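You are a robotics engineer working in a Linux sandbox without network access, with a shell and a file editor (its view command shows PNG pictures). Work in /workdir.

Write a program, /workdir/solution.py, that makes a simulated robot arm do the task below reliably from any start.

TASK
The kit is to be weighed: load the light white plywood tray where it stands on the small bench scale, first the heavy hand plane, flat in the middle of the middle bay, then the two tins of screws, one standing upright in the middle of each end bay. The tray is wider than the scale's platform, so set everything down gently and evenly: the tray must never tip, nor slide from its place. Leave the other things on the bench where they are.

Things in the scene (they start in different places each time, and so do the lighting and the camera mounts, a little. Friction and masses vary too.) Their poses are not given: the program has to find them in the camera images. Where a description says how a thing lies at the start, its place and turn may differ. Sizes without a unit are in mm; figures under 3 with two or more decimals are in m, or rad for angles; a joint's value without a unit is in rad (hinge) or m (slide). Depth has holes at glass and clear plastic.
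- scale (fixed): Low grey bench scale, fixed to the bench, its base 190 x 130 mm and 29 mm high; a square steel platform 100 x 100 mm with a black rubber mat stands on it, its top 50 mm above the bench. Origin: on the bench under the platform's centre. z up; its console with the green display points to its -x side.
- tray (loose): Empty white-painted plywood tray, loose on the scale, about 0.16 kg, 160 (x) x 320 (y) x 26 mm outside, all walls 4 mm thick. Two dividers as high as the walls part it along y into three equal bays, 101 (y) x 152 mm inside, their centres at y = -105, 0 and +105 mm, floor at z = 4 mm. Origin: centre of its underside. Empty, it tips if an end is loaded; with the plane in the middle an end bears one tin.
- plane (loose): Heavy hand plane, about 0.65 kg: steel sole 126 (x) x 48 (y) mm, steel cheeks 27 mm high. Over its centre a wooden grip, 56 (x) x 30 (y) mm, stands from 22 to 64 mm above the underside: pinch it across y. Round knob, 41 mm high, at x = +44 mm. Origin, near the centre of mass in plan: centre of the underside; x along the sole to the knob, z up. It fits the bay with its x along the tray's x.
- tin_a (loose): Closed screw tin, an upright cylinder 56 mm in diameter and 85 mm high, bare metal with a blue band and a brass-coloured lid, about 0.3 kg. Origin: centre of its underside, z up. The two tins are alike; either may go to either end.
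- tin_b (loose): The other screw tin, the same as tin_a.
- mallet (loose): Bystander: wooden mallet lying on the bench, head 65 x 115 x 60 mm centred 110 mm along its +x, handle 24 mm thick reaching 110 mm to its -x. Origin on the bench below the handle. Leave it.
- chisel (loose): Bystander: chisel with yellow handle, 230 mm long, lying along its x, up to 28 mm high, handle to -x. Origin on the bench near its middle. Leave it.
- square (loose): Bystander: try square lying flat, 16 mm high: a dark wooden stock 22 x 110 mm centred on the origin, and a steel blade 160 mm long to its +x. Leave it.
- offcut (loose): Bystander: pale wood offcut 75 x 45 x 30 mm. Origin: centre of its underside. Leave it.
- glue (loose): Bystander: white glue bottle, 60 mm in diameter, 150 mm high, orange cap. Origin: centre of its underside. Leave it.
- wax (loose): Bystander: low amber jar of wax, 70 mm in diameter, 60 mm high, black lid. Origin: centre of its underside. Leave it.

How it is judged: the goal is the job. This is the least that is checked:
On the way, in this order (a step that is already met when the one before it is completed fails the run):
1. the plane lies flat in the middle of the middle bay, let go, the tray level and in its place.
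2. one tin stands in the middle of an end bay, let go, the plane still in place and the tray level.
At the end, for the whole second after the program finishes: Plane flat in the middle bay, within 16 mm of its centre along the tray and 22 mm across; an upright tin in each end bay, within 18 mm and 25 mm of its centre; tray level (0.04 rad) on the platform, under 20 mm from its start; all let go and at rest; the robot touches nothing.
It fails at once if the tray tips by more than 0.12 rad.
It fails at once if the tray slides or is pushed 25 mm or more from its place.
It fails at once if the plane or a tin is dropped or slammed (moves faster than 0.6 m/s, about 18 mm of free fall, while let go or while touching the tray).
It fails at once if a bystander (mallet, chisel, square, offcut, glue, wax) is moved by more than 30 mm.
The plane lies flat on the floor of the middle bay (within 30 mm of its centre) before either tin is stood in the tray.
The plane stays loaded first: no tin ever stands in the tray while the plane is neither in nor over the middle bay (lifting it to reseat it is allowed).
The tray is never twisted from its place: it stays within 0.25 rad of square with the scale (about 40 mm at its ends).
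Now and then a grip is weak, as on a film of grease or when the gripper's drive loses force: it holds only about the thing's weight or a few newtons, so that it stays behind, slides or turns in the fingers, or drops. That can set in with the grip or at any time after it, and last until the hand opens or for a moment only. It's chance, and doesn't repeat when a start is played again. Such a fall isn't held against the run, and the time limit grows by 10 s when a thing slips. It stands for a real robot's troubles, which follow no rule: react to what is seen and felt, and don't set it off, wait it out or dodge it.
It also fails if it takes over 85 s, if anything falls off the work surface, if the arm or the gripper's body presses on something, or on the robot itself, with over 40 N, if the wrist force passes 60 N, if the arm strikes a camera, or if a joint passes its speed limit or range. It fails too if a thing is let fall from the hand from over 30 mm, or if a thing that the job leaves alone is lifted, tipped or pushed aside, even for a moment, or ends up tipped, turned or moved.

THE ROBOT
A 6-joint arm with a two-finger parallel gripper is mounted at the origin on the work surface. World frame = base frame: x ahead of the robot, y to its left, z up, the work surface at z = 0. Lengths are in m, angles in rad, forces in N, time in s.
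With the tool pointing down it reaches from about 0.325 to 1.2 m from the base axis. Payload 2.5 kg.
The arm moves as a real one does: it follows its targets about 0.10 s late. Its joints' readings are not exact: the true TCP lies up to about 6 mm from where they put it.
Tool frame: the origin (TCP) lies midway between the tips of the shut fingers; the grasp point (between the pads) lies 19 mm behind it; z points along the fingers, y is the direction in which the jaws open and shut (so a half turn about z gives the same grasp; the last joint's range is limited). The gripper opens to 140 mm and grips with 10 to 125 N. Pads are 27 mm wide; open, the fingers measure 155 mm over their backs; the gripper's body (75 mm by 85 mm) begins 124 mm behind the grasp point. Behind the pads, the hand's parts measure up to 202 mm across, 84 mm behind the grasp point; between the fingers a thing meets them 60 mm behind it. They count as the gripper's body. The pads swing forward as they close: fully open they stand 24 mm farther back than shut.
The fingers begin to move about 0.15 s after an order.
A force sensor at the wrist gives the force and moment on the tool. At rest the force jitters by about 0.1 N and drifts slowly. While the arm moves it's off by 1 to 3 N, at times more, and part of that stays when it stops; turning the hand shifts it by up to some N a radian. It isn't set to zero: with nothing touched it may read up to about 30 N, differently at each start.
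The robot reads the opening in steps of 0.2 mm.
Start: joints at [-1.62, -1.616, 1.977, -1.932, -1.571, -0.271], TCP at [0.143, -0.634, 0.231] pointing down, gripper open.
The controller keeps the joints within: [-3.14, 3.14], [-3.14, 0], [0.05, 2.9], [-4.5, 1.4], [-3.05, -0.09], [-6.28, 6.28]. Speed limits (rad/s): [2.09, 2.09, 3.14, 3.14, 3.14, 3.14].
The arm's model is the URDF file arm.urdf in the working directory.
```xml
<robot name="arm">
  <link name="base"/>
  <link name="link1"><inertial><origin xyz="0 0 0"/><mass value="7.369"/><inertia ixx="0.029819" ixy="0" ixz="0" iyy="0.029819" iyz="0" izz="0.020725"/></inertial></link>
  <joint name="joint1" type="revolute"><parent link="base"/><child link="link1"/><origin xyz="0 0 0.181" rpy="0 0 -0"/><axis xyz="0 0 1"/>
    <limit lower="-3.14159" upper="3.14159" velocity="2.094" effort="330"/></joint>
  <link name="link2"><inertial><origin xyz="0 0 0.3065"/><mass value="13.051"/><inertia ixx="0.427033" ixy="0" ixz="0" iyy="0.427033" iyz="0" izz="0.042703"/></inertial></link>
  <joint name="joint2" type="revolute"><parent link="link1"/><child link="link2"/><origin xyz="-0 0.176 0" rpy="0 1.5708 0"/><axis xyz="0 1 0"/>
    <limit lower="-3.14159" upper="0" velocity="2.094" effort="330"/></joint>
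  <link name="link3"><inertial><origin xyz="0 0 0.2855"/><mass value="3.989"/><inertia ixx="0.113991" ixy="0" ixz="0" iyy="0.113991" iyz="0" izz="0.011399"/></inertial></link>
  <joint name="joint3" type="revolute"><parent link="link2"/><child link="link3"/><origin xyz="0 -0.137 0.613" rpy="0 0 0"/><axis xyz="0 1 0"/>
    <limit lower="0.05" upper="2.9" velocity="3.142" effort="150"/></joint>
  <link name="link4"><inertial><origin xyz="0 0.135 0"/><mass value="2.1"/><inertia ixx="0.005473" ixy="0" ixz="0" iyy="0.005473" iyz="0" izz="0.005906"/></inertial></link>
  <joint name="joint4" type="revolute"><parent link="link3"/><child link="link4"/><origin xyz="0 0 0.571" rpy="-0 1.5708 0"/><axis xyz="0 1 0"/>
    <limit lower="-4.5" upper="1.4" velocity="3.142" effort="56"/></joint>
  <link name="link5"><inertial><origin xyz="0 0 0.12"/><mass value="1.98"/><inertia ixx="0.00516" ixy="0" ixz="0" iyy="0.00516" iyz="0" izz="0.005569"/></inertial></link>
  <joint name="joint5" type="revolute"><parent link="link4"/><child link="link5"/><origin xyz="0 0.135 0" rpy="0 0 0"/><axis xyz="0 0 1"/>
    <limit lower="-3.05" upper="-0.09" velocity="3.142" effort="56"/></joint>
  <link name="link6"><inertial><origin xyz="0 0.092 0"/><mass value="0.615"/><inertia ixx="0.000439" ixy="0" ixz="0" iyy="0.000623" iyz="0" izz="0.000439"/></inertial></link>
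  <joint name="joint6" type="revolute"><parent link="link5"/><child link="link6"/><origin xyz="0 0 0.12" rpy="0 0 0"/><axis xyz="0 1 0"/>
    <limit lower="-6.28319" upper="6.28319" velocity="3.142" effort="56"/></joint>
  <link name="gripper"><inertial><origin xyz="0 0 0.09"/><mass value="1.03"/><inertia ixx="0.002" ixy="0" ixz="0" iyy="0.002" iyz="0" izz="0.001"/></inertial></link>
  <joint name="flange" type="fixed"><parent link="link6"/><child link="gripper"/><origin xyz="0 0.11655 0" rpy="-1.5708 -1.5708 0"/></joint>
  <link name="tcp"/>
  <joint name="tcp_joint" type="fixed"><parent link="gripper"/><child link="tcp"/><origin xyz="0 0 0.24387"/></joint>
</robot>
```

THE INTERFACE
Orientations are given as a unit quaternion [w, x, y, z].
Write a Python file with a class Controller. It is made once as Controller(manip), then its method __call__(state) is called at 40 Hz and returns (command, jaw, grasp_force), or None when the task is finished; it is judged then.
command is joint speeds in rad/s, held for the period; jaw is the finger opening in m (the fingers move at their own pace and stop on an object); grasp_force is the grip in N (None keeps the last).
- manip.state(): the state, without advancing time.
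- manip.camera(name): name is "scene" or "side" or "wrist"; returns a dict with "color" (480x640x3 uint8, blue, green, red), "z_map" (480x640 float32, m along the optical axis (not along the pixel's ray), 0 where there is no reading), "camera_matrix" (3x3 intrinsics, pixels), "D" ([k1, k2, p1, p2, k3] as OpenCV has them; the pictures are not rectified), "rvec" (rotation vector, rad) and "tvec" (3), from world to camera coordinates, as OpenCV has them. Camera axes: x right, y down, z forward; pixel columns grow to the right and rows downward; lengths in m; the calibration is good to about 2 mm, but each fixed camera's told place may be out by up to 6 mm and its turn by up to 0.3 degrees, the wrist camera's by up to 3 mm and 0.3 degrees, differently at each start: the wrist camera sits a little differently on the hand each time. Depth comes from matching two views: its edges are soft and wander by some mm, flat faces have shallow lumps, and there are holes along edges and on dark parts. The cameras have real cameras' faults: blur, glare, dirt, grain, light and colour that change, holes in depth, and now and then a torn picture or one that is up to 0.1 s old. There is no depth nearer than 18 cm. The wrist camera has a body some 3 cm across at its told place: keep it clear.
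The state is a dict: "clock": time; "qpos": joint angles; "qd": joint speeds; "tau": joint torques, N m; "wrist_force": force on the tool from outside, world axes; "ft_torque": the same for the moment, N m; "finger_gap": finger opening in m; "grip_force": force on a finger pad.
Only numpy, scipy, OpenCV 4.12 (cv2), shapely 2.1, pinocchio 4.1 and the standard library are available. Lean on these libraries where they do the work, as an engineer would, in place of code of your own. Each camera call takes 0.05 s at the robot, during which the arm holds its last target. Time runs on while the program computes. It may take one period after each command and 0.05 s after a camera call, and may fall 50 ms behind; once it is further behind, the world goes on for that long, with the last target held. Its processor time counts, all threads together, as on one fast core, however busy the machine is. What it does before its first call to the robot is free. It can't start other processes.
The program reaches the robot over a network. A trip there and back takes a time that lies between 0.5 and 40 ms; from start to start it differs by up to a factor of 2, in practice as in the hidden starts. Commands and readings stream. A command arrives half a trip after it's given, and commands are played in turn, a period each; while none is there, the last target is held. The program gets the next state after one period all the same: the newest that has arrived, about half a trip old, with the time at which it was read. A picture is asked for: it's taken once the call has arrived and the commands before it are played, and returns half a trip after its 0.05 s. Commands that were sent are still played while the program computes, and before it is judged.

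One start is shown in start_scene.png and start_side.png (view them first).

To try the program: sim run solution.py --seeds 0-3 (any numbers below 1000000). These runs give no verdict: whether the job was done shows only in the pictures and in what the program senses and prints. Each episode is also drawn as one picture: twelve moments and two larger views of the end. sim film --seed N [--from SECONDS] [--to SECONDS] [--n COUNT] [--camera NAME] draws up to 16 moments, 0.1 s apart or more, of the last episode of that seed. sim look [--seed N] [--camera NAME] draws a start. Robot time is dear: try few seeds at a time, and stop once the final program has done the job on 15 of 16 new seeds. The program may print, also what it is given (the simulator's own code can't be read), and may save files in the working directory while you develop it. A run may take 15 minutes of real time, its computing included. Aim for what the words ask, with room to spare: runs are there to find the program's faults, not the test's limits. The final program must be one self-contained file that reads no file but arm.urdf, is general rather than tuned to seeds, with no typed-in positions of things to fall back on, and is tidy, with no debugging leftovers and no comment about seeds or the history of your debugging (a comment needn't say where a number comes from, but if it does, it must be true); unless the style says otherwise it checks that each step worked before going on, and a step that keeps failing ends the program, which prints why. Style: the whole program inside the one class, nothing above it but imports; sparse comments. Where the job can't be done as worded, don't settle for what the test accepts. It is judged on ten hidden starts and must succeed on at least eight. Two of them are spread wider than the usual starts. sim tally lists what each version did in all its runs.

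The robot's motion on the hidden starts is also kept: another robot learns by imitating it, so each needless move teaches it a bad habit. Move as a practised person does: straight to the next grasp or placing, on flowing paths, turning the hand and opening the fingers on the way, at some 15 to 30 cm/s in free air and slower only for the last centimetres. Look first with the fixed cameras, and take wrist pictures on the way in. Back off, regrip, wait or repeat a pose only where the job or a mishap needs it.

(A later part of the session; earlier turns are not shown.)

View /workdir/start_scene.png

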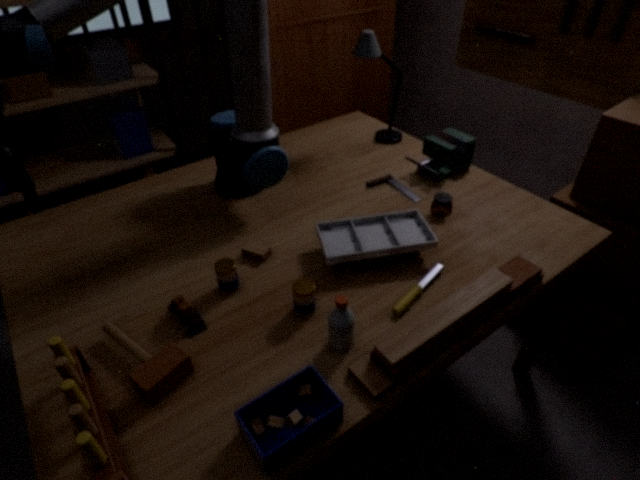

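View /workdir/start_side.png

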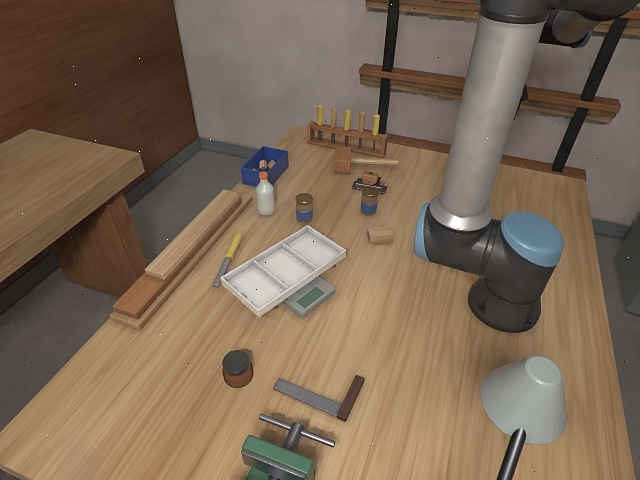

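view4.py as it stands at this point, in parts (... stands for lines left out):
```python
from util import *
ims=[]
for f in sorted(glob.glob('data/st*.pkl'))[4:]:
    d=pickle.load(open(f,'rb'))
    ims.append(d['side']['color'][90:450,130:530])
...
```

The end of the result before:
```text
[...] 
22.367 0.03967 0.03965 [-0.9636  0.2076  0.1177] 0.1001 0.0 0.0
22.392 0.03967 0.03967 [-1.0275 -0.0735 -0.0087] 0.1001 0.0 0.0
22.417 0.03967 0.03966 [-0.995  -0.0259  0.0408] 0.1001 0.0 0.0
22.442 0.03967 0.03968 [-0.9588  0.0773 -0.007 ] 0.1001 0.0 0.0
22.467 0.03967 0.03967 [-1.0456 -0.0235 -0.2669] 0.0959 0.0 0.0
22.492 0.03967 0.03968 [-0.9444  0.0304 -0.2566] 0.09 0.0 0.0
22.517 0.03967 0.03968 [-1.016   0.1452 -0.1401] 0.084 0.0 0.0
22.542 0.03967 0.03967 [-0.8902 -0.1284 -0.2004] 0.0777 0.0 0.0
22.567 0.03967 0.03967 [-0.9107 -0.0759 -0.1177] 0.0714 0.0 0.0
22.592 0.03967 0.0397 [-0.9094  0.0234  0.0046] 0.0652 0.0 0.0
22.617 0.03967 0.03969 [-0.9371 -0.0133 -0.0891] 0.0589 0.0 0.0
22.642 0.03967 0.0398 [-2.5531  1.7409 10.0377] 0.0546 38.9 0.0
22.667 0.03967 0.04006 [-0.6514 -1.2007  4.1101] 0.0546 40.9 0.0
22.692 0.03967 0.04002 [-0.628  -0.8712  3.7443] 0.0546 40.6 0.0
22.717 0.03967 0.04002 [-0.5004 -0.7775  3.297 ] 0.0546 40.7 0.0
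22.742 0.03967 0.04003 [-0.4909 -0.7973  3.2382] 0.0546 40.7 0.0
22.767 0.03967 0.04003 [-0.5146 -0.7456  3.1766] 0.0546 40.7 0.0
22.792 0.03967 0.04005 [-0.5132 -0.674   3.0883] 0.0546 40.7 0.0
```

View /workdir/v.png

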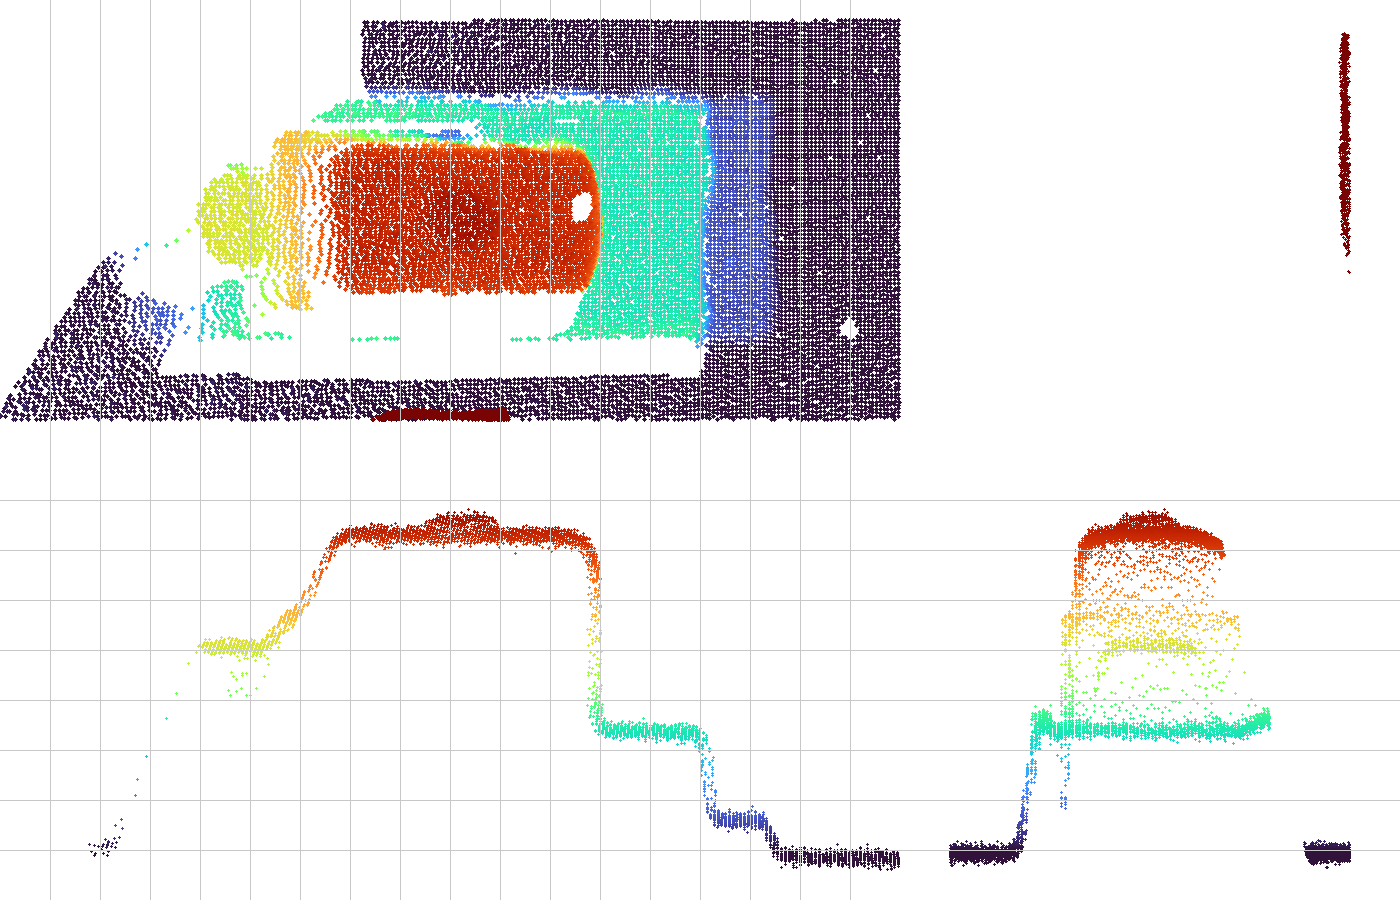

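```bash
cd /workdir; cat > solution.py <<'E'
from collections import deque
from types import SimpleNamespace

import cv2
import numpy as np
import pinocchio as pin
from scipy.optimize import least_squares
from scipy.signal.windows import tukey
from scipy.spatial.transform import Rotation


class Controller:
    """Loads the tray: the plane in the middle bay, then a tin in each end bay.

    A hand pose is (x, y, z, yaw, pitch) of the TCP. The hand frame has x towards the wrist
    camera, y along the jaws' travel and z up the fingers; pitch turns about y.
    """

    class Mishap(Exception):
        """A step did not work; the thing is looked for and taken again."""

    class Failure(Exception):
        """The job cannot go on."""

    DT, CELL = 0.025, 0.004
    CRUISE, RISE, SINK, CREEP, TURN, RAMP = 0.28, 0.22, 0.16, 0.008, 1.3, 0.45
    FLOOR, RIM, BAY_PITCH = 0.054, 0.076, 0.105
    SOFT_GRIP, FIRM_GRIP, HARD_GRIP = 20.0, 50.0, 100.0
    TRIES = 5

    # slabs: (level, top, half length, half width, corner radius), the outlines seen from above.
    # profile: boxes (x, z, half length, half height), the side view along the jaws.
    SHAPES = {
        "tray": SimpleNamespace(height=0.076, half=(0.080, 0.160), cue=None,
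                                slabs=[(0.042, 0.076, 0.080, 0.160, 0.0)]),
        "plane": SimpleNamespace(height=0.064, half=(0.063, 0.024), cue="dark",
                                 slabs=[(0.050, 0.061, 0.028, 0.015, 0.005),
                                        (0.015, 0.024, 0.050, 0.024, 0.0)],
                                 profile=[(0, 0.043, 0.028, 0.021), (0, 0.012, 0.050, 0.0125),
                                          (0, 0.0035, 0.063, 0.0035), (0.042, 0.033, 0.010, 0.008),
                                          (-0.042, 0.033, 0.010, 0.008)],
                                 width=0.030, opening=0.078, tips=0.035, weight=6.4),
        "tin": SimpleNamespace(height=0.085, half=(0.028, 0.028), cue="blue",
                               slabs=[(0.068, 0.084, 0.028, 0.028, 0.028)],
                               profile=[(0, 0.0425, 0.028, 0.0425)],
                               width=0.056, opening=0.096, tips=0.042, weight=2.9),
        "fallen tin": SimpleNamespace(height=0.056, half=(0.043, 0.028), cue="blue",
                                      slabs=[(0.036, 0.040, 0.043, 0.026, 0.0)], opening=0.084),
    }

    def __init__(self, manip):
        self.manip = manip
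        self.arm = pin.buildModelFromUrdf("arm.urdf")
        self.arm_data = self.arm.createData()
        self.tcp = self.arm.getFrameId("tcp")
        self.stencils = {name: self.make_stencils(s) for name, s in self.SHAPES.items()}
        self.bench_grid = self.grid((0.5, 0.0), (0.6, 0.9))
        self.lenses = {}
        self.state = manip.state()
        self.q = np.array(self.state["qpos"])
        tool = self.forward(self.q)
        self.pose = np.r_[tool.translation, np.arctan2(*tool.rotation[1::-1, 0]), 0.0]
        self.plan = np.zeros((0, 5))
        self.jaw, self.grip = self.state["finger_gap"], self.SOFT_GRIP
        self.forces = deque([np.array(self.state["wrist_force"])], maxlen=40)
        self.load = self.hand_eye = self.tray = self.clutter = None
        self.things = []
        self.script = self.job()

    def __call__(self, state):
        self.state = state
        self.forces.append(np.array(state["wrist_force"]))
        try:
            next(self.script)
        except StopIteration:
            return None
        except self.Failure as why:
            print(f"Stopped: {why}")
            return None
        if len(self.plan):
            self.pose, self.plan = self.pose + self.plan[0], self.plan[1:]
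        speed = (self.inverse(self.pose, self.q, 2) - self.q) / self.DT
        speed /= max(1.0, np.max(np.abs(speed) / (0.8 * self.arm.velocityLimit)))
        self.q = self.q + speed * self.DT
        return speed, self.jaw, self.grip

    # The job

    def job(self):
        self.find_everything()
        plane, *tins = self.things
        plane.bay = 0
        # The far end is loaded first, so that no tin is carried over the other.
        far = -1 if self.to_tray((tins[0].xy + tins[1].xy) / 2)[1] > 0 else 1
        tins.sort(key=lambda tin: np.linalg.norm(tin.xy - self.bay_centre(far)))
        tins[0].bay, tins[1].bay = far, -far
        while thing := next((t for t in [plane, *tins] if not self.seated(t)), None):
            thing.tries += 1
            if thing.tries > self.TRIES:
                yield from self.withdraw(0.04)
                raise self.Failure(f"the {thing.name} is not in its bay after {self.TRIES} tries")
            try:
                yield from self.pick(thing)
                yield from self.carry(thing)
                yield from self.release(thing)
            except self.Mishap as what:
                print(f"{self.state['clock']:.1f} s, {thing.name}: {what}")
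                yield from self.recover(thing)
        yield from self.finish_moves()
        print("The tray is loaded.")

    def pick(self, thing):
        shape = self.SHAPES[thing.name]
        self.grip = self.SOFT_GRIP
        goal = self.best_pose(self.grasps(thing), shape.opening, ignore=thing)
        benches, agreed = [], []

        def aim():
            view = self.picture("wrist")
            if not self.measure(thing, view):
                return None
            # A stale picture taken on the way down shows everything too low.
            benches.append(view.bench @ np.r_[thing.xy, 1])
            thing.bench = max(benches)
            agreed.append(self.nearest(self.grasps(thing, like=self.goal()), self.goal()))
            return agreed[-1]

        top = thing.z + shape.height
        yield from self.approach(goal, top, aim, jaw=shape.opening)
        baseline = np.median(self.forces, axis=0)
        while len(self.plan) > 4:
            yield
            if self.forces[-1][2] - baseline[2] > 12:
                self.halt()
                raise self.Mishap("the fingers struck something on the way down")
        self.jaw = 0.0
        held = self.SHAPES["tin" if thing.name == "fallen tin" else thing.name]
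        for _ in range(50):
            yield
            if self.state["finger_gap"] > held.width + 0.012:
                baseline = np.median(list(self.forces)[-5:], axis=0)
            elif self.state["grip_force"] > 0.5 * self.grip:
                break
        if abs(self.state["finger_gap"] - held.width) > 0.006 or self.state["grip_force"] < 5:
            raise self.Mishap("the grip did not take")
        self.grip = self.FIRM_GRIP
        origin, pitch = np.r_[thing.xy, thing.z + thing.bench], 0.0
        if thing.name == "fallen tin":
            along = self.turn(thing.yaw)[:, 0]
            origin += np.r_[-along * held.height / 2, held.width / 2]
            pitch = np.pi / 2 * np.sign(np.cos(thing.yaw - self.pose[3]))
        offset = (origin - self.goal()[:3]) @ self.rotation(self.pose)
        self.load = SimpleNamespace(thing=thing, shape=held, empty=baseline[2],
                                    seat=np.r_[offset[0], offset[2], pitch - self.pose[4]])

    def carry(self, thing):
        load, start = self.load, self.goal()
        benches = []

        def aim():
            view = self.picture("wrist")
            if not (self.measure_load(view) and self.measure_tray(view)):
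                return None
            benches.append(view.bench @ np.r_[self.bay_centre(thing.bay), 1])
            self.tray.bench = max(benches)
            return self.nearest(self.placings(thing, like=self.goal()), self.goal())

        self.travel(self.best_pose(self.placings(thing), load.shape.width + 0.024, ignore=thing))
        while self.pose[2] < start[2] + 0.030 and len(self.plan):
            yield from self.tick()
        seat = load.seat
        if self.measure_load(self.picture("wrist")) and seat[1] - load.seat[1] > 0.007:
            yield from self.put_back(start)
            raise self.Mishap("it slid in the fingers and was set down again")
        for attempt in range(3):
            rim = self.RIM + self.goal()[2] - self.FLOOR - 0.003
            yield from self.approach(None, rim, aim)
            yield from self.lower()
            expected = self.nearest(self.placings(thing, like=self.pose), self.pose)[2] - 0.004
            if abs(self.pose[2] - expected) < 0.003 or self.rests_on_floor():
                return
            print(f"{self.state['clock']:.1f} s, {thing.name}: not down on the floor, trying again")
            self.add([0, 0, 0.06, 0, 0], self.SINK)
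            yield from self.finish_moves()
            self.travel(self.nearest(self.placings(thing, like=self.pose), self.pose))
        raise self.Failure(f"the {thing.name} cannot be set down flat in its bay")

    def approach(self, goal, level, aim, jaw=None):
        """Fly to the goal, correcting it from wrist pictures before the TCP sinks to the level."""
        if goal is not None:
            self.travel(goal, jaw)
        top = self.pose[2] + 0.045
        while self.sideways(self.goal() - self.pose) > 0.025:
            if jaw and (self.pose[2] > top or self.sideways(self.goal() - self.pose) < 0.15):
                self.jaw = jaw
            yield from self.tick()
        self.jaw = jaw or self.jaw
        target = aim()
        if target is not None and self.sideways(target - self.goal()) < 0.03:
            self.steer(target, 0.45)
            while self.pose[2] > level + 0.035 and len(self.plan):
                yield from self.tick()
            target = aim()
        for _ in range(6):
            if target is not None and self.sideways(target - self.goal()) < 0.006:
                self.steer(target, 0.3)
                return
            target, unseen = (self.goal(), True) if target is None else (target, False)
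            self.brake()
            self.steer(np.r_[target[:2], level + (0.06 if unseen else 0.04), target[3:]])
            yield from self.finish_moves()
            self.steer(target)
            target = aim()
        self.brake()
        if self.load:
            raise self.Failure("the tray or the load cannot be made out with the wrist camera")
        raise self.Mishap("it is not where it was seen")

    def lower(self):
        """Play out the descent, then creep on until the weight is taken off the hand."""
        load = self.load
        hanging = np.median(self.forces, axis=0)[2]
        creep = np.full(round(0.009 / self.CREEP / self.DT), -self.CREEP * self.DT)
        merge = np.r_[np.linspace(0, creep[0], 6), creep]
        self.mix(np.outer(merge, [0, 0, 1, 0, 0]), max(len(self.plan) - 8, 0))
        while len(self.plan):
            slow = len(self.plan) < len(creep) - 2
            yield from self.tick()
            if self.forces[-1][2] - hanging > (0.5 * load.shape.weight + 1.2 if slow else 7.0):
                self.halt()
                break
        yield from self.tick()

    def put_back(self, start):
        self.brake()
        load = self.load
        down = self.hand_for(np.r_[load.thing.xy, load.thing.z + load.thing.bench + 0.004], start[3])
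        if load.thing.name == "fallen tin":
            down = start + [0, 0, 0.02, 0, 0]
        self.steer(down, speed=0.08)
        yield from self.lower()

    def release(self, thing):
        shape = self.load.shape
        thing.name = "tin" if thing.name == "fallen tin" else thing.name
        thing.xy, thing.z, thing.yaw = self.bay_centre(thing.bay), self.FLOOR, self.pose[3]
        yield from self.open_hand(shape.width + 0.026)
        start = self.pose[2]
        following = next((t for t in self.order() if not self.seated(t)), None)
        if following:
            opening = self.SHAPES[following.name].opening
            self.travel(self.best_pose(self.grasps(following), opening, ignore=following), opening)
        else:
            self.add([0, 0, shape.height - shape.tips + 0.04, 0, 0], self.SINK)
        while self.pose[2] < start + 0.008:
            yield
        for _ in range(3):
            if self.measure(thing, self.picture("wrist")):
                if self.seated(thing):
                    return
                break
            yield
        raise self.Mishap("it does not sit in the middle of its bay")

    def recover(self, thing):
        self.brake()
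        last = self.pose[:2] if self.load else thing.xy
        gap = self.state["finger_gap"]
        yield from self.open_hand(max(gap, self.SHAPES[thing.name].opening))
        yield from self.finish_moves()
        for _ in range(8):
            yield
        upright = "tin" if thing.name == "fallen tin" else thing.name
        if self.relocate(thing, [upright], [self.picture("wrist")], self.grid(last, 0.15), 0.75):
            return
        yield from self.withdraw(max(0.24 - self.pose[2], 0.0))
        for _ in range(4):
            views = [self.picture(name) for name in ("scene", "side", "wrist")]
            names = [upright, "fallen tin"] if upright == "tin" else [upright]
            if self.relocate(thing, names, views, self.bench_grid, 0.5):
                self.map_clutter(views)
                return
            for _ in range(20):
                yield
        raise self.Failure(f"the {upright} is lost, or lies so that it cannot be taken")

    def open_hand(self, opening):
        self.load, self.jaw = None, opening
        for _ in range(60):
            if self.state["finger_gap"] > opening - 0.018:
                return
            yield
        raise self.Failure("the gripper does not open")

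    def withdraw(self, height):
        self.add([0, 0, height, 0, 0], self.RISE)
        yield from self.finish_moves()

    def order(self):
        return self.things

    def seated(self, thing):
        across, along = self.to_tray(thing.xy) - [0, thing.bay * self.BAY_PITCH]
        square = thing.name == "tin" or abs(np.sin(thing.yaw - self.tray.yaw)) < 0.25
        return (thing.name != "fallen tin" and square and abs(thing.z - self.FLOOR) < 0.005
                and abs(along) < 0.010 and abs(across) < 0.013)

    def rests_on_floor(self):
        if not self.measure_load(self.picture("wrist")):
            return False
        x, z, pitch = self.load.seat
        height = self.pose[2] + (self.rotation(self.pose) @ [x, 0, z])[2] - self.tray.bench
        return abs(height - self.FLOOR) < 0.005 and abs(pitch + self.pose[4]) < 0.1

    def bay_centre(self, bay):
        return self.tray.xy + self.turn(self.tray.yaw)[:, 1] * bay * self.BAY_PITCH

    def to_tray(self, xy):
        return (xy - self.tray.xy) @ self.turn(self.tray.yaw)

    # Choosing hand poses

    def grasps(self, thing, like=None):
        shape, base = self.SHAPES[thing.name], thing.z + thing.bench
        if thing.name == "fallen tin":
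            # Taken leaning towards its lid, it can be stood up with a lean the other way.
            centre = np.r_[thing.xy + 0.010 * self.turn(thing.yaw)[:, 0], base + 0.034]
            poses = [np.r_[centre, self.unwind(thing.yaw + flip), lean * np.cos(flip)]
                     for flip in (0, np.pi) for lean in (0.75, 0.55, 0.35)]
            return [p - np.r_[0.017 * self.rotation(p)[:, 2], 0, 0] for p in poses]
        yaws = self.yaws(thing.yaw if thing.name == "plane" else None, like)
        return [np.r_[thing.xy, base + shape.tips, yaw, 0] for yaw in yaws]

    def placings(self, thing, like=None):
        spot = np.r_[self.bay_centre(thing.bay), self.tray.bench + self.FLOOR + 0.004]
        yaws = self.yaws(self.tray.yaw if thing.name == "plane" else None, like)
        return [self.hand_for(spot, yaw) for yaw in yaws]

    def hand_for(self, spot, yaw):
        x, z, pitch = self.load.seat
        pose = np.r_[spot, yaw, -pitch if abs(pitch) > 0.035 else 0.0]
        pose[:3] -= self.rotation(pose) @ [x, 0, z]
        return pose

    def yaws(self, fixed, like):
        if fixed is not None:
            return [self.unwind(fixed), self.unwind(fixed + np.pi)]
        return self.pose[3] + np.radians(np.arange(-180, 180, 15)) if like is None else [like[3]]

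    def unwind(self, yaw):
        return self.pose[3] + (yaw - self.pose[3] + np.pi) % (2 * np.pi) - np.pi

    @staticmethod
    def nearest(poses, pose):
        return min(poses, key=lambda p: np.abs(p[3:] - pose[3:]).sum())

    def best_pose(self, poses, opening, ignore):
        """The reachable pose that keeps the hand clear of its neighbours with the least turning."""
        poses, hand = np.array(poses), self.hand_points(opening)
        tight = self.height_needed(poses, hand, self.obstacles(ignore, 0.004)) - poses[:, 2]
        roomy = self.height_needed(poses, hand, self.obstacles(ignore, 0.020)) - poses[:, 2]
        cost = (np.abs(poses[:, 3] - self.pose[3]) + 300 * np.maximum(tight, 0)
                + 2.0 * (roomy > -0.004))
        if ignore.name == "fallen tin" and not self.load:
            cost -= 10 * np.abs(poses[:, 4])
        for i in np.argsort(cost):
            if self.reachable(poses[i]):
                return poses[i]
        raise self.Failure(f"the {ignore.name} or its bay is out of reach")

    def reachable(self, pose):
        wrist = pose[:3] + 0.36 * self.rotation(pose)[:, 2]
        if not 0.29 < np.hypot(*wrist[:2]) < 1.15:
            return False
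        q = self.q
        for between in np.linspace(self.pose, pose, 8)[1:]:
            q = self.inverse(between, q, 3)
        return bool(np.all(q > self.arm.lowerPositionLimit + 0.15)
                    and np.all(q < self.arm.upperPositionLimit - 0.15))

    @staticmethod
    def hand_points(opening):
        """Points on the underside of the hand, in the hand frame."""
        pad, knuckle = opening / 2, max(opening / 2 + 0.032, 0.066)
        rows = [(0.013, pad, 0), (0.013, pad + 0.008, 0), (0.013, pad + 0.008, 0.03),
                (0.016, pad + 0.020, 0.055), (0.018, knuckle, 0.075), (0.018, 0, 0.079),
                (0.018, pad, 0.079), (0.040, 0.043, 0.143), (0.040, 0, 0.143), (0.085, 0.02, 0.205)]
        return np.array([(a * x, b * y, z) for x, y, z in rows for a in (-1, 1) for b in (-1, 1)])

    def load_points(self):
        """Points on the load's underside, as low as it can slide before it drops."""
        shape, (x, z, pitch) = self.load.shape, self.load.seat
        points = [(a * shape.half[0], b * shape.half[1], 0)
                  for a in np.linspace(-1, 1, 7) for b in (-1, 0, 1)]
        points = Rotation.from_euler("y", pitch).apply(points) + [x, 0, z]
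        return points - [0, 0, np.clip(shape.height + z - 0.018, 0.005, 0.025)]

    def obstacles(self, ignore, margin):
        heights = self.clutter.copy()
        for thing in [self.tray, *self.things]:
            if thing is not ignore:
                self.paint(heights, thing, thing.z + self.SHAPES[thing.name].height)
        if ignore and ignore.z > 0.03 and not self.load:
            self.paint(heights, ignore, ignore.z, 0.02)
        size = 2 * round(margin / self.CELL) + 1
        return cv2.dilate(heights, cv2.getStructuringElement(cv2.MORPH_ELLIPSE, (size, size)))

    def paint(self, heights, thing, value, margin=0.0):
        half = np.add(self.SHAPES[thing.name].half, margin)
        corners = thing.xy + half * [(1, 1), (1, -1), (-1, -1), (-1, 1)] @ self.turn(thing.yaw).T
        cv2.fillConvexPoly(heights, self.cells(self.bench_grid, corners)[:, ::-1].copy(), value)

    def height_needed(self, poses, points, heights):
        points = np.einsum("nij,kj->nki", self.rotation(poses), points)
        cells = self.cells(self.bench_grid, points[..., :2] + poses[:, None, :2])
        cells = np.clip(cells, 0, np.array(heights.shape) - 1)
        return np.max(heights[cells[..., 0], cells[..., 1]] - points[..., 2], axis=1)

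    # Motion: the plan holds one pose step a period, and strokes are summed into it.

    def tick(self):
        yield
        if self.load and self.state["finger_gap"] < self.load.shape.width - 0.008:
            raise self.Mishap("it slipped out of the fingers")

    def finish_moves(self):
        while len(self.plan):
            yield from self.tick()
        for _ in range(4):
            yield from self.tick()

    def goal(self):
        return self.pose + self.plan.sum(axis=0)

    @staticmethod
    def sideways(delta):
        return np.linalg.norm(delta[..., :2], axis=-1) + 0.06 * np.abs(delta[..., 3:]).sum(axis=-1)

    def stroke(self, delta, speed, duration=0.0):
        steady = max(np.linalg.norm(delta[:3]) / speed, np.abs(delta[3:]).max() / self.TURN, 0.02)
        ramp = min(self.RAMP, np.sqrt(steady * self.RAMP))
        total = max(ramp + max(ramp, steady), duration)
        weights = tukey(round(total / self.DT) + 2, 2 * ramp / total if total > duration else 1)[1:-1]
        return np.outer(weights / weights.sum(), delta)

    def mix(self, steps, delay=0):
        missing = max(delay + len(steps) - len(self.plan), 0)
        self.plan = np.vstack([self.plan, np.zeros((missing, 5))])
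        self.plan[delay:delay + len(steps)] += steps

    def add(self, delta, speed):
        self.mix(self.stroke(np.array(delta, float), speed))

    def steer(self, target, duration=0.0, speed=SINK):
        self.mix(self.stroke(target - self.goal(), speed, duration))

    def brake(self):
        self.plan = np.linspace(1, 0, 9)[1:-1, None] * self.plan[:1] if len(self.plan) else self.plan

    def halt(self):
        """Stop on contact, taking back the distance by which the target leads the arm."""
        lead = self.forward(self.state["qpos"]).translation[2] - self.pose[2]
        self.plan = np.zeros((0, 5))
        self.pose[2] += max(lead, 0.0)

    def travel(self, goal, opening=None):
        """Plan rise, crossing and descent, overlapping as far as the things below allow."""
        if len(self.plan) and np.allclose(goal, self.goal(), atol=1e-6):
            return
        self.brake()
        start = self.goal()
        cross = self.stroke((goal - start) * [1, 1, 0, 1, 1], self.CRUISE)
        path = start + np.cumsum(cross, axis=0)
        gap = self.state["finger_gap"]
        points = np.vstack([self.hand_points(gap), self.hand_points(opening or gap),
                            self.load_points() if self.load else [(0, 0, 0)]])
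        heights = self.obstacles(self.load.thing if self.load else None, 0.016)
        need = self.height_needed(path, points, heights) + 0.018
        # The last stretch stays high enough for the wrist pictures to take effect.
        cruise = max(need.max(), need[-1] + 0.025, goal[2])
        left, to_go = self.sideways(path - start), self.sideways(path - goal)
        need = np.maximum(need, np.where(to_go < 0.03, need[-1] + 0.025, 0))
        need = np.minimum(need, np.minimum(start[2] + 7 * left, goal[2] + 20 * to_go + 0.02))
        up = self.stroke(np.r_[0, 0, cruise - start[2], 0, 0], self.RISE,
                         0.8 * len(cross) * self.DT if cruise < start[2] else 0.0)
        down = self.stroke(np.r_[0, 0, goal[2] - cruise, 0, 0], self.SINK)
        index = np.arange(len(cross))

        def climbed(steps, ticks):
            return np.interp(ticks, np.arange(-1, len(steps)), np.r_[0, np.cumsum(steps[:, 2])])

        wait = next(n for n in range(len(up) + 1)
                    if np.all(start[2] + climbed(up, index + n) > need - 0.001))
        z = start[2] + climbed(up, index + wait)
        early = next(n for n in range(min(len(cross), len(down)), -1, -1)
                     if np.all(z + climbed(down, index - len(cross) + n) > need - 0.002))
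        self.mix(up)
        self.mix(cross, wait)
        self.mix(down, wait + len(cross) - early)

    # Kinematics

    @staticmethod
    def turn(yaw):
        return np.array([[np.cos(yaw), -np.sin(yaw)], [np.sin(yaw), np.cos(yaw)]])

    @staticmethod
    def rotation(pose):
        return Rotation.from_euler("ZY", pose[..., 3:]).as_matrix()

    def forward(self, q):
        pin.framesForwardKinematics(self.arm, self.arm_data, np.asarray(q))
        return self.arm_data.oMf[self.tcp].copy()

    def inverse(self, pose, q, rounds):
        target = pin.SE3(self.rotation(pose) * [1, -1, -1], pose[:3].copy())
        for _ in range(rounds):
            error = pin.log6(self.forward(q).actInv(target)).vector
            q = q + np.linalg.solve(pin.computeFrameJacobian(self.arm, self.arm_data, q, self.tcp), error)
        return q

    # Pictures

    def picture(self, name):
        """A rectified point image, its heights counted from the bench as seen in it."""
        shot = self.manip.camera(name)
        if name not in self.lenses:
            step = 2 if name == "wrist" else 1
            matrix = np.diag([1 / step, 1 / step, 1]) @ shot["camera_matrix"]
            size = (640 // step, 480 // step)
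            maps = cv2.initUndistortRectifyMap(shot["camera_matrix"], shot["D"], None, matrix, size, cv2.CV_32FC1)
            pixels = np.dstack([*np.meshgrid(*map(np.arange, size)), np.ones(size[::-1])])
            self.lenses[name] = matrix, maps, np.float32(pixels @ np.linalg.inv(matrix).T)
        matrix, maps, rays = self.lenses[name]
        rotation = cv2.Rodrigues(shot["rvec"])[0]
        eye = -rotation.T @ shot["tvec"]
        depth = cv2.remap(shot["z_map"], *maps, cv2.INTER_NEAREST)
        seen = depth > 0
        local = rays[seen] * depth[seen, None]
        points = cv2.transform(local[None], np.c_[rotation.T, eye])[0]
        bench = self.fit_bench(points[::23])
        error = points[:, :2] @ np.float32(bench[:2]) + np.float32(bench[2])
        if name == "wrist":
            points[:, 2] -= error
        else:
            points = np.float32(eye) + (points - np.float32(eye)) * (eye[2] / (eye[2] - error))[:, None]
        height = np.full(depth.shape, 9, np.float32)
        height[seen] = points[:, 2]
        colour = cv2.remap(shot["color"], *maps, cv2.INTER_LINEAR)
        return SimpleNamespace(points=points, local=local, eye=eye, rotation=rotation, bench=bench,
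                               height=np.where(seen, height, cv2.medianBlur(height, 3)),
                               colour=colour, seen=seen,
                               projection=matrix @ np.c_[rotation, shot["tvec"]])

    @staticmethod
    def fit_bench(points):
        points = points[(np.abs(points[:, 2]) < 0.03) & (np.hypot(*points[:, :2].T) < 1.1)]
        if len(points) < 50:
            return np.zeros(3)
        terms = np.c_[points[:, :2], np.ones(len(points))]
        bench = np.array([0, 0, np.median(points[:, 2])])
        for band in (0.008, 0.005, 0.004):
            near = np.abs(points[:, 2] - terms @ bench) < band
            bench = np.linalg.lstsq(terms[near], points[near, 2], rcond=None)[0]
        return bench

    def grid(self, centre, half):
        half = np.broadcast_to(half, 2)
        return SimpleNamespace(corner=centre - half, shape=tuple(np.int32(2 * half / self.CELL)))

    def cells(self, grid, xy):
        return np.int32(np.round((xy - grid.corner) / self.CELL))

    def raster(self, grid, points):
        """The height of the highest point in each cell."""
        cells = self.cells(grid, points[:, :2])
        inside = np.all((cells >= 0) & (cells < grid.shape), axis=1)
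        heights = np.zeros(grid.shape, np.float32)
        np.maximum.at(heights, tuple(cells[inside].T), points[inside, 2])
        return heights

    def empty(self, view, grid, level):
        """Cells through which the camera sees past the given level."""
        to_world = [[0, self.CELL, grid.corner[0]], [self.CELL, 0, grid.corner[1]], [0, 0, level], [0, 0, 1]]
        return cv2.warpPerspective(view.height, view.projection @ to_world, grid.shape[::-1], borderValue=9,
                                   flags=cv2.INTER_NEAREST | cv2.WARP_INVERSE_MAP) < level

    def evidence(self, views, grid, level):
        """1 where something stands up to the level, -1 where nothing does, 0 where it is hidden."""
        total = np.zeros(grid.shape, np.float32)
        for view in views:
            z = view.points[:, 2]
            solid = cv2.dilate(self.raster(grid, view.points[(z > level) & (z < level + 0.055)]), None) > 0
            total += np.where(self.empty(view, grid, level), -1, solid)
        return np.clip(total, -1, 1)

    def tinted(self, view, cue):
        """The points that are blue, or dark, next to the bench's colour."""
        colour = np.float32(cv2.blur(view.colour, (3, 3))[view.seen])
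        z = view.points[:, 2]
        bench = np.median(colour[::19][np.abs(z[::19]) < 0.01], axis=0) + 1
        low = (z > 0.004) & (z < 0.16)
        blue, green, red = colour[low].T
        if cue == "blue":
            return view.points[low][(blue > 1.15 * red + 2) & (blue > 1.1 * green)]
        return view.points[low][red < 0.5 * bench[2]]

    # Finding things

    @staticmethod
    def outline_distance(xy, half, radius=0.0):
        beyond = np.abs(xy) - half + radius
        return (np.hypot(np.maximum(beyond[..., 0], 0), np.maximum(beyond[..., 1], 0))
                + np.minimum(np.maximum(beyond[..., 0], beyond[..., 1]), 0) - radius)

    def make_stencils(self, shape):
        """For each yaw: a filter for each slab's outline, and one for the footprint."""
        reach = int((np.hypot(*shape.half) + 0.02) / self.CELL)
        xy = self.CELL * np.moveaxis(np.mgrid[-reach:reach + 1, -reach:reach + 1], 0, -1)
        stencils = []
        for yaw in np.radians(np.arange(0, 180, 180 if shape.half[0] == shape.half[1] else 10)):
            filters = []
            for _, _, length, width, radius in shape.slabs:
                distance = self.outline_distance(xy @ self.turn(yaw), (length, width), radius)
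                inside, ring = distance < -0.003, (distance > 0.004) & (distance < 0.02)
                filters.append(np.float32(0.6 * inside / inside.sum() - 0.4 * ring / ring.sum()))
            stencils.append((yaw, filters))
        return stencils

    def search(self, name, views, grid, base=0.0, avoid=(), coloured=True):
        """The best match for a shape standing at the base height, with a score of at most 1."""
        shape = self.SHAPES[name]
        layers = [self.evidence(views, grid, base + slab[0] - 0.005 * coloured) for slab in shape.slabs]
        scores = np.array([sum(cv2.filter2D(layer, -1, f) for layer, f in zip(layers, filters))
                           for _, filters in self.stencils[name]]) / len(layers)
        taller = self.evidence(views, grid, base + shape.height + 0.012) > 0
        score = scores.max(axis=0) - cv2.blur(np.float32(taller), (9, 9))
        if shape.cue and coloured:
            tint = np.vstack([self.tinted(view, shape.cue) for view in views])
            tint = self.raster(grid, tint[(tint[:, 2] > base) & (tint[:, 2] < base + 0.06)]) > 0
            score -= 0.4 * (1 - np.minimum(cv2.blur(np.float32(tint), (21, 21)) / 0.05, 1))
        for xy in avoid:
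            cv2.circle(score, self.cells(grid, xy)[::-1].tolist(), round(0.05 / self.CELL), -1, -1)
        cell = np.unravel_index(score.argmax(), score.shape)
        return SimpleNamespace(name=name, xy=grid.corner + self.CELL * np.array(cell), z=base,
                               yaw=self.stencils[name][scores[:, cell[0], cell[1]].argmax()][0],
                               score=score[cell], bench=0.0, bay=0, tries=0)

    def find_everything(self):
        wrist = self.picture("wrist")
        hand = self.rotation(self.pose).T
        self.hand_eye = np.c_[hand @ wrist.rotation.T, hand @ (wrist.eye - self.pose[:3])]
        for _ in range(4):
            views = [self.picture("scene"), self.picture("side")]
            found = []
            for name in ("tray", "tin", "tin", "plane"):
                found.append(self.search(name, views, self.bench_grid, avoid=[t.xy for t in found]))
            weakest = min(found, key=lambda thing: thing.score)
            if weakest.score > 0.3:
                self.tray, self.things = found[0], found[:0:-1]
                self.map_clutter(views)
                return
        raise self.Failure(f"the {weakest.name} is not to be found on the bench")

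    def map_clutter(self, views):
        """The heights of everything on the bench but the tray, the plane and the tins."""
        grid = self.bench_grid
        points = np.vstack([view.points for view in views])
        heights = self.raster(grid, points[(points[:, 2] > 0.012) & (points[:, 2] < 0.2)])
        heights = cv2.morphologyEx(heights, cv2.MORPH_CLOSE, np.ones((3, 3)))
        # Depth smears out behind edges; another camera sees through the smear.
        ceiling = np.full(grid.shape, 0.2, np.float32)
        for level in np.arange(0.16, 0.01, -0.02):
            ceiling[np.any([self.empty(view, grid, level) for view in views], axis=0)] = level
        self.clutter = np.minimum(heights, cv2.dilate(ceiling, np.ones((5, 5))))
        for thing in [self.tray, *self.things]:
            self.paint(self.clutter, thing, 0.0, 0.016)

    def relocate(self, thing, names, views, grid, least):
        others = [t.xy for t in self.things if t is not thing]
        match = max((self.search(name, views, grid, base, others)
                     for name in names for base in (0.0, self.FLOOR)), key=lambda m: m.score)
        if match.score < least:
            return False
        thing.name, thing.xy, thing.yaw, thing.z = match.name, match.xy, match.yaw, match.z
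        if thing.name == "fallen tin":
            self.point_to_lid(thing, views)
        else:
            self.measure(thing, views[-1])
        return True

    def point_to_lid(self, tin, views):
        """The blue band is nearer to the tin's underside than to its lid."""
        band = (np.vstack([self.tinted(view, "blue") for view in views])[:, :2] - tin.xy) @ self.turn(tin.yaw)
        band = band[np.all(np.abs(band) < (0.055, 0.035), axis=1)]
        if len(band) and np.median(band[:, 0]) > 0:
            tin.yaw += np.pi

    def fit_outline(self, thing, view, points):
        """Fit x, y and yaw: points on a slab lie inside its outline, rays that pass it outside."""
        sets = []
        for level, top, length, width, radius in self.SHAPES[thing.name].slabs:
            level, top = level + thing.z, top + thing.z
            on = points[(points[:, 2] > level) & (points[:, 2] < thing.z + self.SHAPES[thing.name].height + 0.008)]
            past = points[points[:, 2] < level - 0.004]
            past = view.eye + (past - view.eye) * ((top - view.eye[2]) / (past[:, 2:] - view.eye[2]))
            xy, side = np.r_[on, past][:, :2], np.r_[np.ones(len(on)), -np.ones(len(past))]
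            distance = self.outline_distance((xy - thing.xy) @ self.turn(thing.yaw), (length, width), radius)
            edge = np.flatnonzero(np.abs(distance) < (0.024 if thing.name == "tray" else 0.010))
            edge = edge[::len(edge) // 1500 + 1]
            sets.append((xy[edge], side[edge], (length, width), radius))
        if min(min(np.sum(side > 0), np.sum(side < 0)) for _, side, _, _ in sets) < 25:
            return False
        prior = np.r_[thing.xy, thing.yaw]

        def misfit(p):
            errors = [side * self.outline_distance((xy - p[:2]) @ self.turn(p[2]), half, radius)
                      for xy, side, half, radius in sets]
            return np.r_[np.maximum(np.concatenate(errors) + 0.001, 0), (p - prior) * [0.3, 0.3, 0.02]]

        fit = least_squares(misfit, prior, loss="cauchy", f_scale=0.004, x_scale=[1, 1, 10],
                            ftol=1e-3, gtol=None, max_nfev=20)
        if np.mean(fit.fun > 0.005) > 0.08:
            return False
        thing.xy, thing.yaw = fit.x[:2], fit.x[2]
        return True

    def measure(self, thing, view):
        shape = self.SHAPES[thing.name]
        others = [t.xy for t in self.things if t is not thing]
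        near = view.points[np.hypot(*(view.points[:, :2] - thing.xy).T) < 0.13]
        match = self.search(thing.name, [SimpleNamespace(**{**vars(view), "points": near})],
                            self.grid(thing.xy, 0.11), thing.z, others, coloured=False)
        crown = near[np.hypot(*(near[:, :2] - match.xy).T) < 0.012, 2]
        if match.score < 0.45 or len(crown) < 8:
            return False
        match.z = np.median(crown) - shape.height
        if not self.fit_outline(match, view, near):
            return False
        thing.xy, thing.yaw, thing.z = match.xy, match.yaw, match.z
        if thing.name == "fallen tin":
            self.point_to_lid(thing, [view])
        return True

    def measure_tray(self, view):
        return self.fit_outline(self.tray, view, view.points[::2])

    def measure_load(self, view):
        """Fit how the load sits in the hand (x, z, pitch) to the strip seen between the fingers."""
        load = self.load
        points = cv2.transform(view.local[None], self.hand_eye)[0]
        x, z, pitch = load.seat
        middle = np.array([x, z]) + self.turn(-pitch)[:, 1] * load.shape.height / 2
        strip = points[(np.abs(points[:, 1]) < 0.009) & (np.hypot(*(points[:, ::2] - middle).T) < 0.075)
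                       & (view.points[:, 2] > (self.FLOOR + 0.004 if self.pose[2] > 0.085 else 0.005))][:, ::2]
        if len(strip) < 40:
            return False
        strip, boxes = strip[::len(strip) // 250 + 1], np.array(load.shape.profile)

        def misfit(p):
            local = (strip - p[:2]) @ self.turn(-p[2])
            distance = self.outline_distance(local[:, None] - boxes[:, :2], boxes[:, 2:])
            return np.r_[np.abs(distance).min(axis=1), (p - load.seat) * [0.1, 0.02, 0.001]]

        for drop, swing in [(0, 0), (0.012, 0), (0.025, 0), (0.01, 0.35), (0.01, -0.35), (0.01, 0.8), (0.01, -0.8)]:
            start = np.r_[self.turn(-swing) @ [x, z] - [0, drop], pitch + swing]
            fit = least_squares(misfit, start, loss="cauchy", f_scale=0.002, x_scale=[1, 1, 25],
                                ftol=1e-3, gtol=None, max_nfev=25)
            if np.mean(fit.fun < 0.002) > 0.75:
                load.seat = fit.x
                return True
        return False
E
cat > t1.py <<'E'
from util import *
import time,sys
from solution import Controller
class M:
    def __init__(s,d):s.d=d
    def state(s):return s.d['state']
    def camera(s,n):return s.d[n]
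ims=[]
for f in sorted(glob.glob('data/st*.pkl')):
    d=pickle.load(open(f,'rb'));c=Controller(M(d));t=time.process_time()
    try:c.find_everything()
    except Exception as e: print(f,e);continue
    t=time.process_time()-t
    vs=[c.picture('scene'),c.picture('side')];al=[c.tray]+c.things
    nx={n:c.search(n,vs,c.bench_grid,avoid=[t.xy for t in al if t.name!='tray']) for n in ['plane','tin','fallen tin']}
    print(f[5:10],'%.2f'%t,' '.join('%s %.2f'%(t.name,t.score) for t in al),'| next',' '.join('%s %.2f %s'%(k,v.score,v.xy.round(2)) for k,v in nx.items()))
    im=d['side']['color'].copy()
    for t in al:
        s=c.SHAPES[t.name];h=np.array(s.half);P=np.c_[t.xy+h*[(1,1),(1,-1),(-1,-1),(-1,1)]@c.turn(t.yaw).T,np.full(4,0.01 if t.name=='plane' else s.height)]
        k=d['side'];uv=cv2.projectPoints(P,k['rvec'],k['tvec'],k['camera_matrix'],k['D'])[0]
        cv2.polylines(im,[np.int32(uv.round())],True,(0,255,0) if t.name=='plane' else (0,0,255))
    ims.append(im[110:380,170:460])
    o=c.obstacles(None,0.004);ims.append(cv2.applyColorMap(np.uint8(np.clip(o[20:290,60:350]/.16*255,0,255)),cv2.COLORMAP_TURBO))
ims+=[ims[0]*0]*(-len(ims)%6)
cv2.imwrite('v.png',np.vstack([np.hstack(ims[i:i+6]) for i in range(0,len(ims),6)]))
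E
export OMP_NUM_THREADS=1 OPENBLAS_NUM_THREADS=1; python3 t1.py
```

View /workdir/v.png

```text
st000 2.27 tray 0.61 plane 0.76 tin 0.74 tin 0.80 | next plane 0.64 [0.58 0.48] tin 0.31 [0.91 0.27] fallen tin 0.49 [0.58 0.49]
st001 2.00 tray 0.76 plane 0.84 tin 0.81 tin 0.82 | next plane 0.68 [0.63 0.48] tin 0.25 [0.92 0.26] fallen tin 0.58 [ 0.85 -0.3 ]
st002 1.93 tray 0.61 plane 0.75 tin 0.71 tin 0.80 | next plane 0.64 [0.59 0.48] tin 0.24 [ 0.92 -0.09] fallen tin 0.69 [ 0.86 -0.28]
st003 2.00 tray 0.61 plane 0.77 tin 0.73 tin 0.73 | next plane 0.67 [0.64 0.52] tin 0.31 [ 0.91 -0.1 ] fallen tin 0.46 [0.63 0.52]
st004 1.85 tray 0.61 plane 0.85 tin 0.34 tin 0.70 | next plane 0.66 [0.56 0.48] tin 0.27 [ 0.91 -0.09] fallen tin 0.55 [ 0.84 -0.34]
st005 2.10 tray 0.60 plane 0.75 tin 0.78 tin 0.84 | next plane 0.63 [0.66 0.48] tin 0.26 [ 0.86 -0.44] fallen tin 0.44 [ 0.87 -0.29]
st006 2.16 tray 0.65 plane 0.73 tin 0.41 tin 0.76 | next plane 0.59 [0.65 0.48] tin 0.30 [0.92 0.26] fallen tin 0.55 [ 0.86 -0.29]
st007 1.39 tray 0.58 plane 0.81 tin 0.70 tin 0.71 | next plane 0.66 [0.62 0.45] tin 0.33 [ 0.84 -0.25] fallen tin 0.55 [ 0.86 -0.28]
st008 1.85 tray 0.71 plane 0.69 tin 0.80 tin 0.80 | next plane 0.68 [ 0.33 -0.29] tin 0.32 [0.92 0.26] fallen tin 0.48 [ 0.86 -0.41]
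st009 1.84 tray 0.69 plane 0.79 tin 0.63 tin 0.76 | next plane 0.66 [0.59 0.5 ] tin 0.33 [0.91 0.27] fallen tin 0.57 [ 0.84 -0.28]
st010 1.82 tray 0.65 plane 0.78 tin 0.78 tin 0.84 | next plane 0.70 [0.6  0.49] tin 0.22 [0.92 0.27] fallen tin 0.59 [ 0.86 -0.3 ]
st011 2.15 tray 0.58 plane 0.73 tin 0.72 tin 0.75 | next plane 0.65 [0.58 0.44] tin 0.29 [ 0.84 -0.35] fallen tin 0.58 [ 0.86 -0.29]
st012 1.81 tray 0.70 plane 0.79 tin 0.86 tin 0.89 | next plane 0.66 [0.6  0.44] tin 0.27 [ 0.92 -0.05] fallen tin 0.48 [0.6  0.44]
st013 1.60 tray 0.62 plane 0.77 tin 0.71 tin 0.82 | next plane 0.65 [0.59 0.52] tin 0.30 [0.92 0.26] fallen tin 0.51 [ 0.94 -0.3 ]
st014 1.80 tray 0.59 plane 0.79 tin 0.69 tin 0.73 | next plane 0.64 [0.6  0.44] tin 0.29 [0.91 0.26] fallen tin 0.54 [ 0.94 -0.31]
st015 2.16 tray 0.64 plane 0.80 tin 0.37 tin 0.55 | next plane 0.66 [0.6 0.5] tin 0.19 [ 0.83 -0.68] fallen tin 0.63 [ 0.84 -0.3 ]
```

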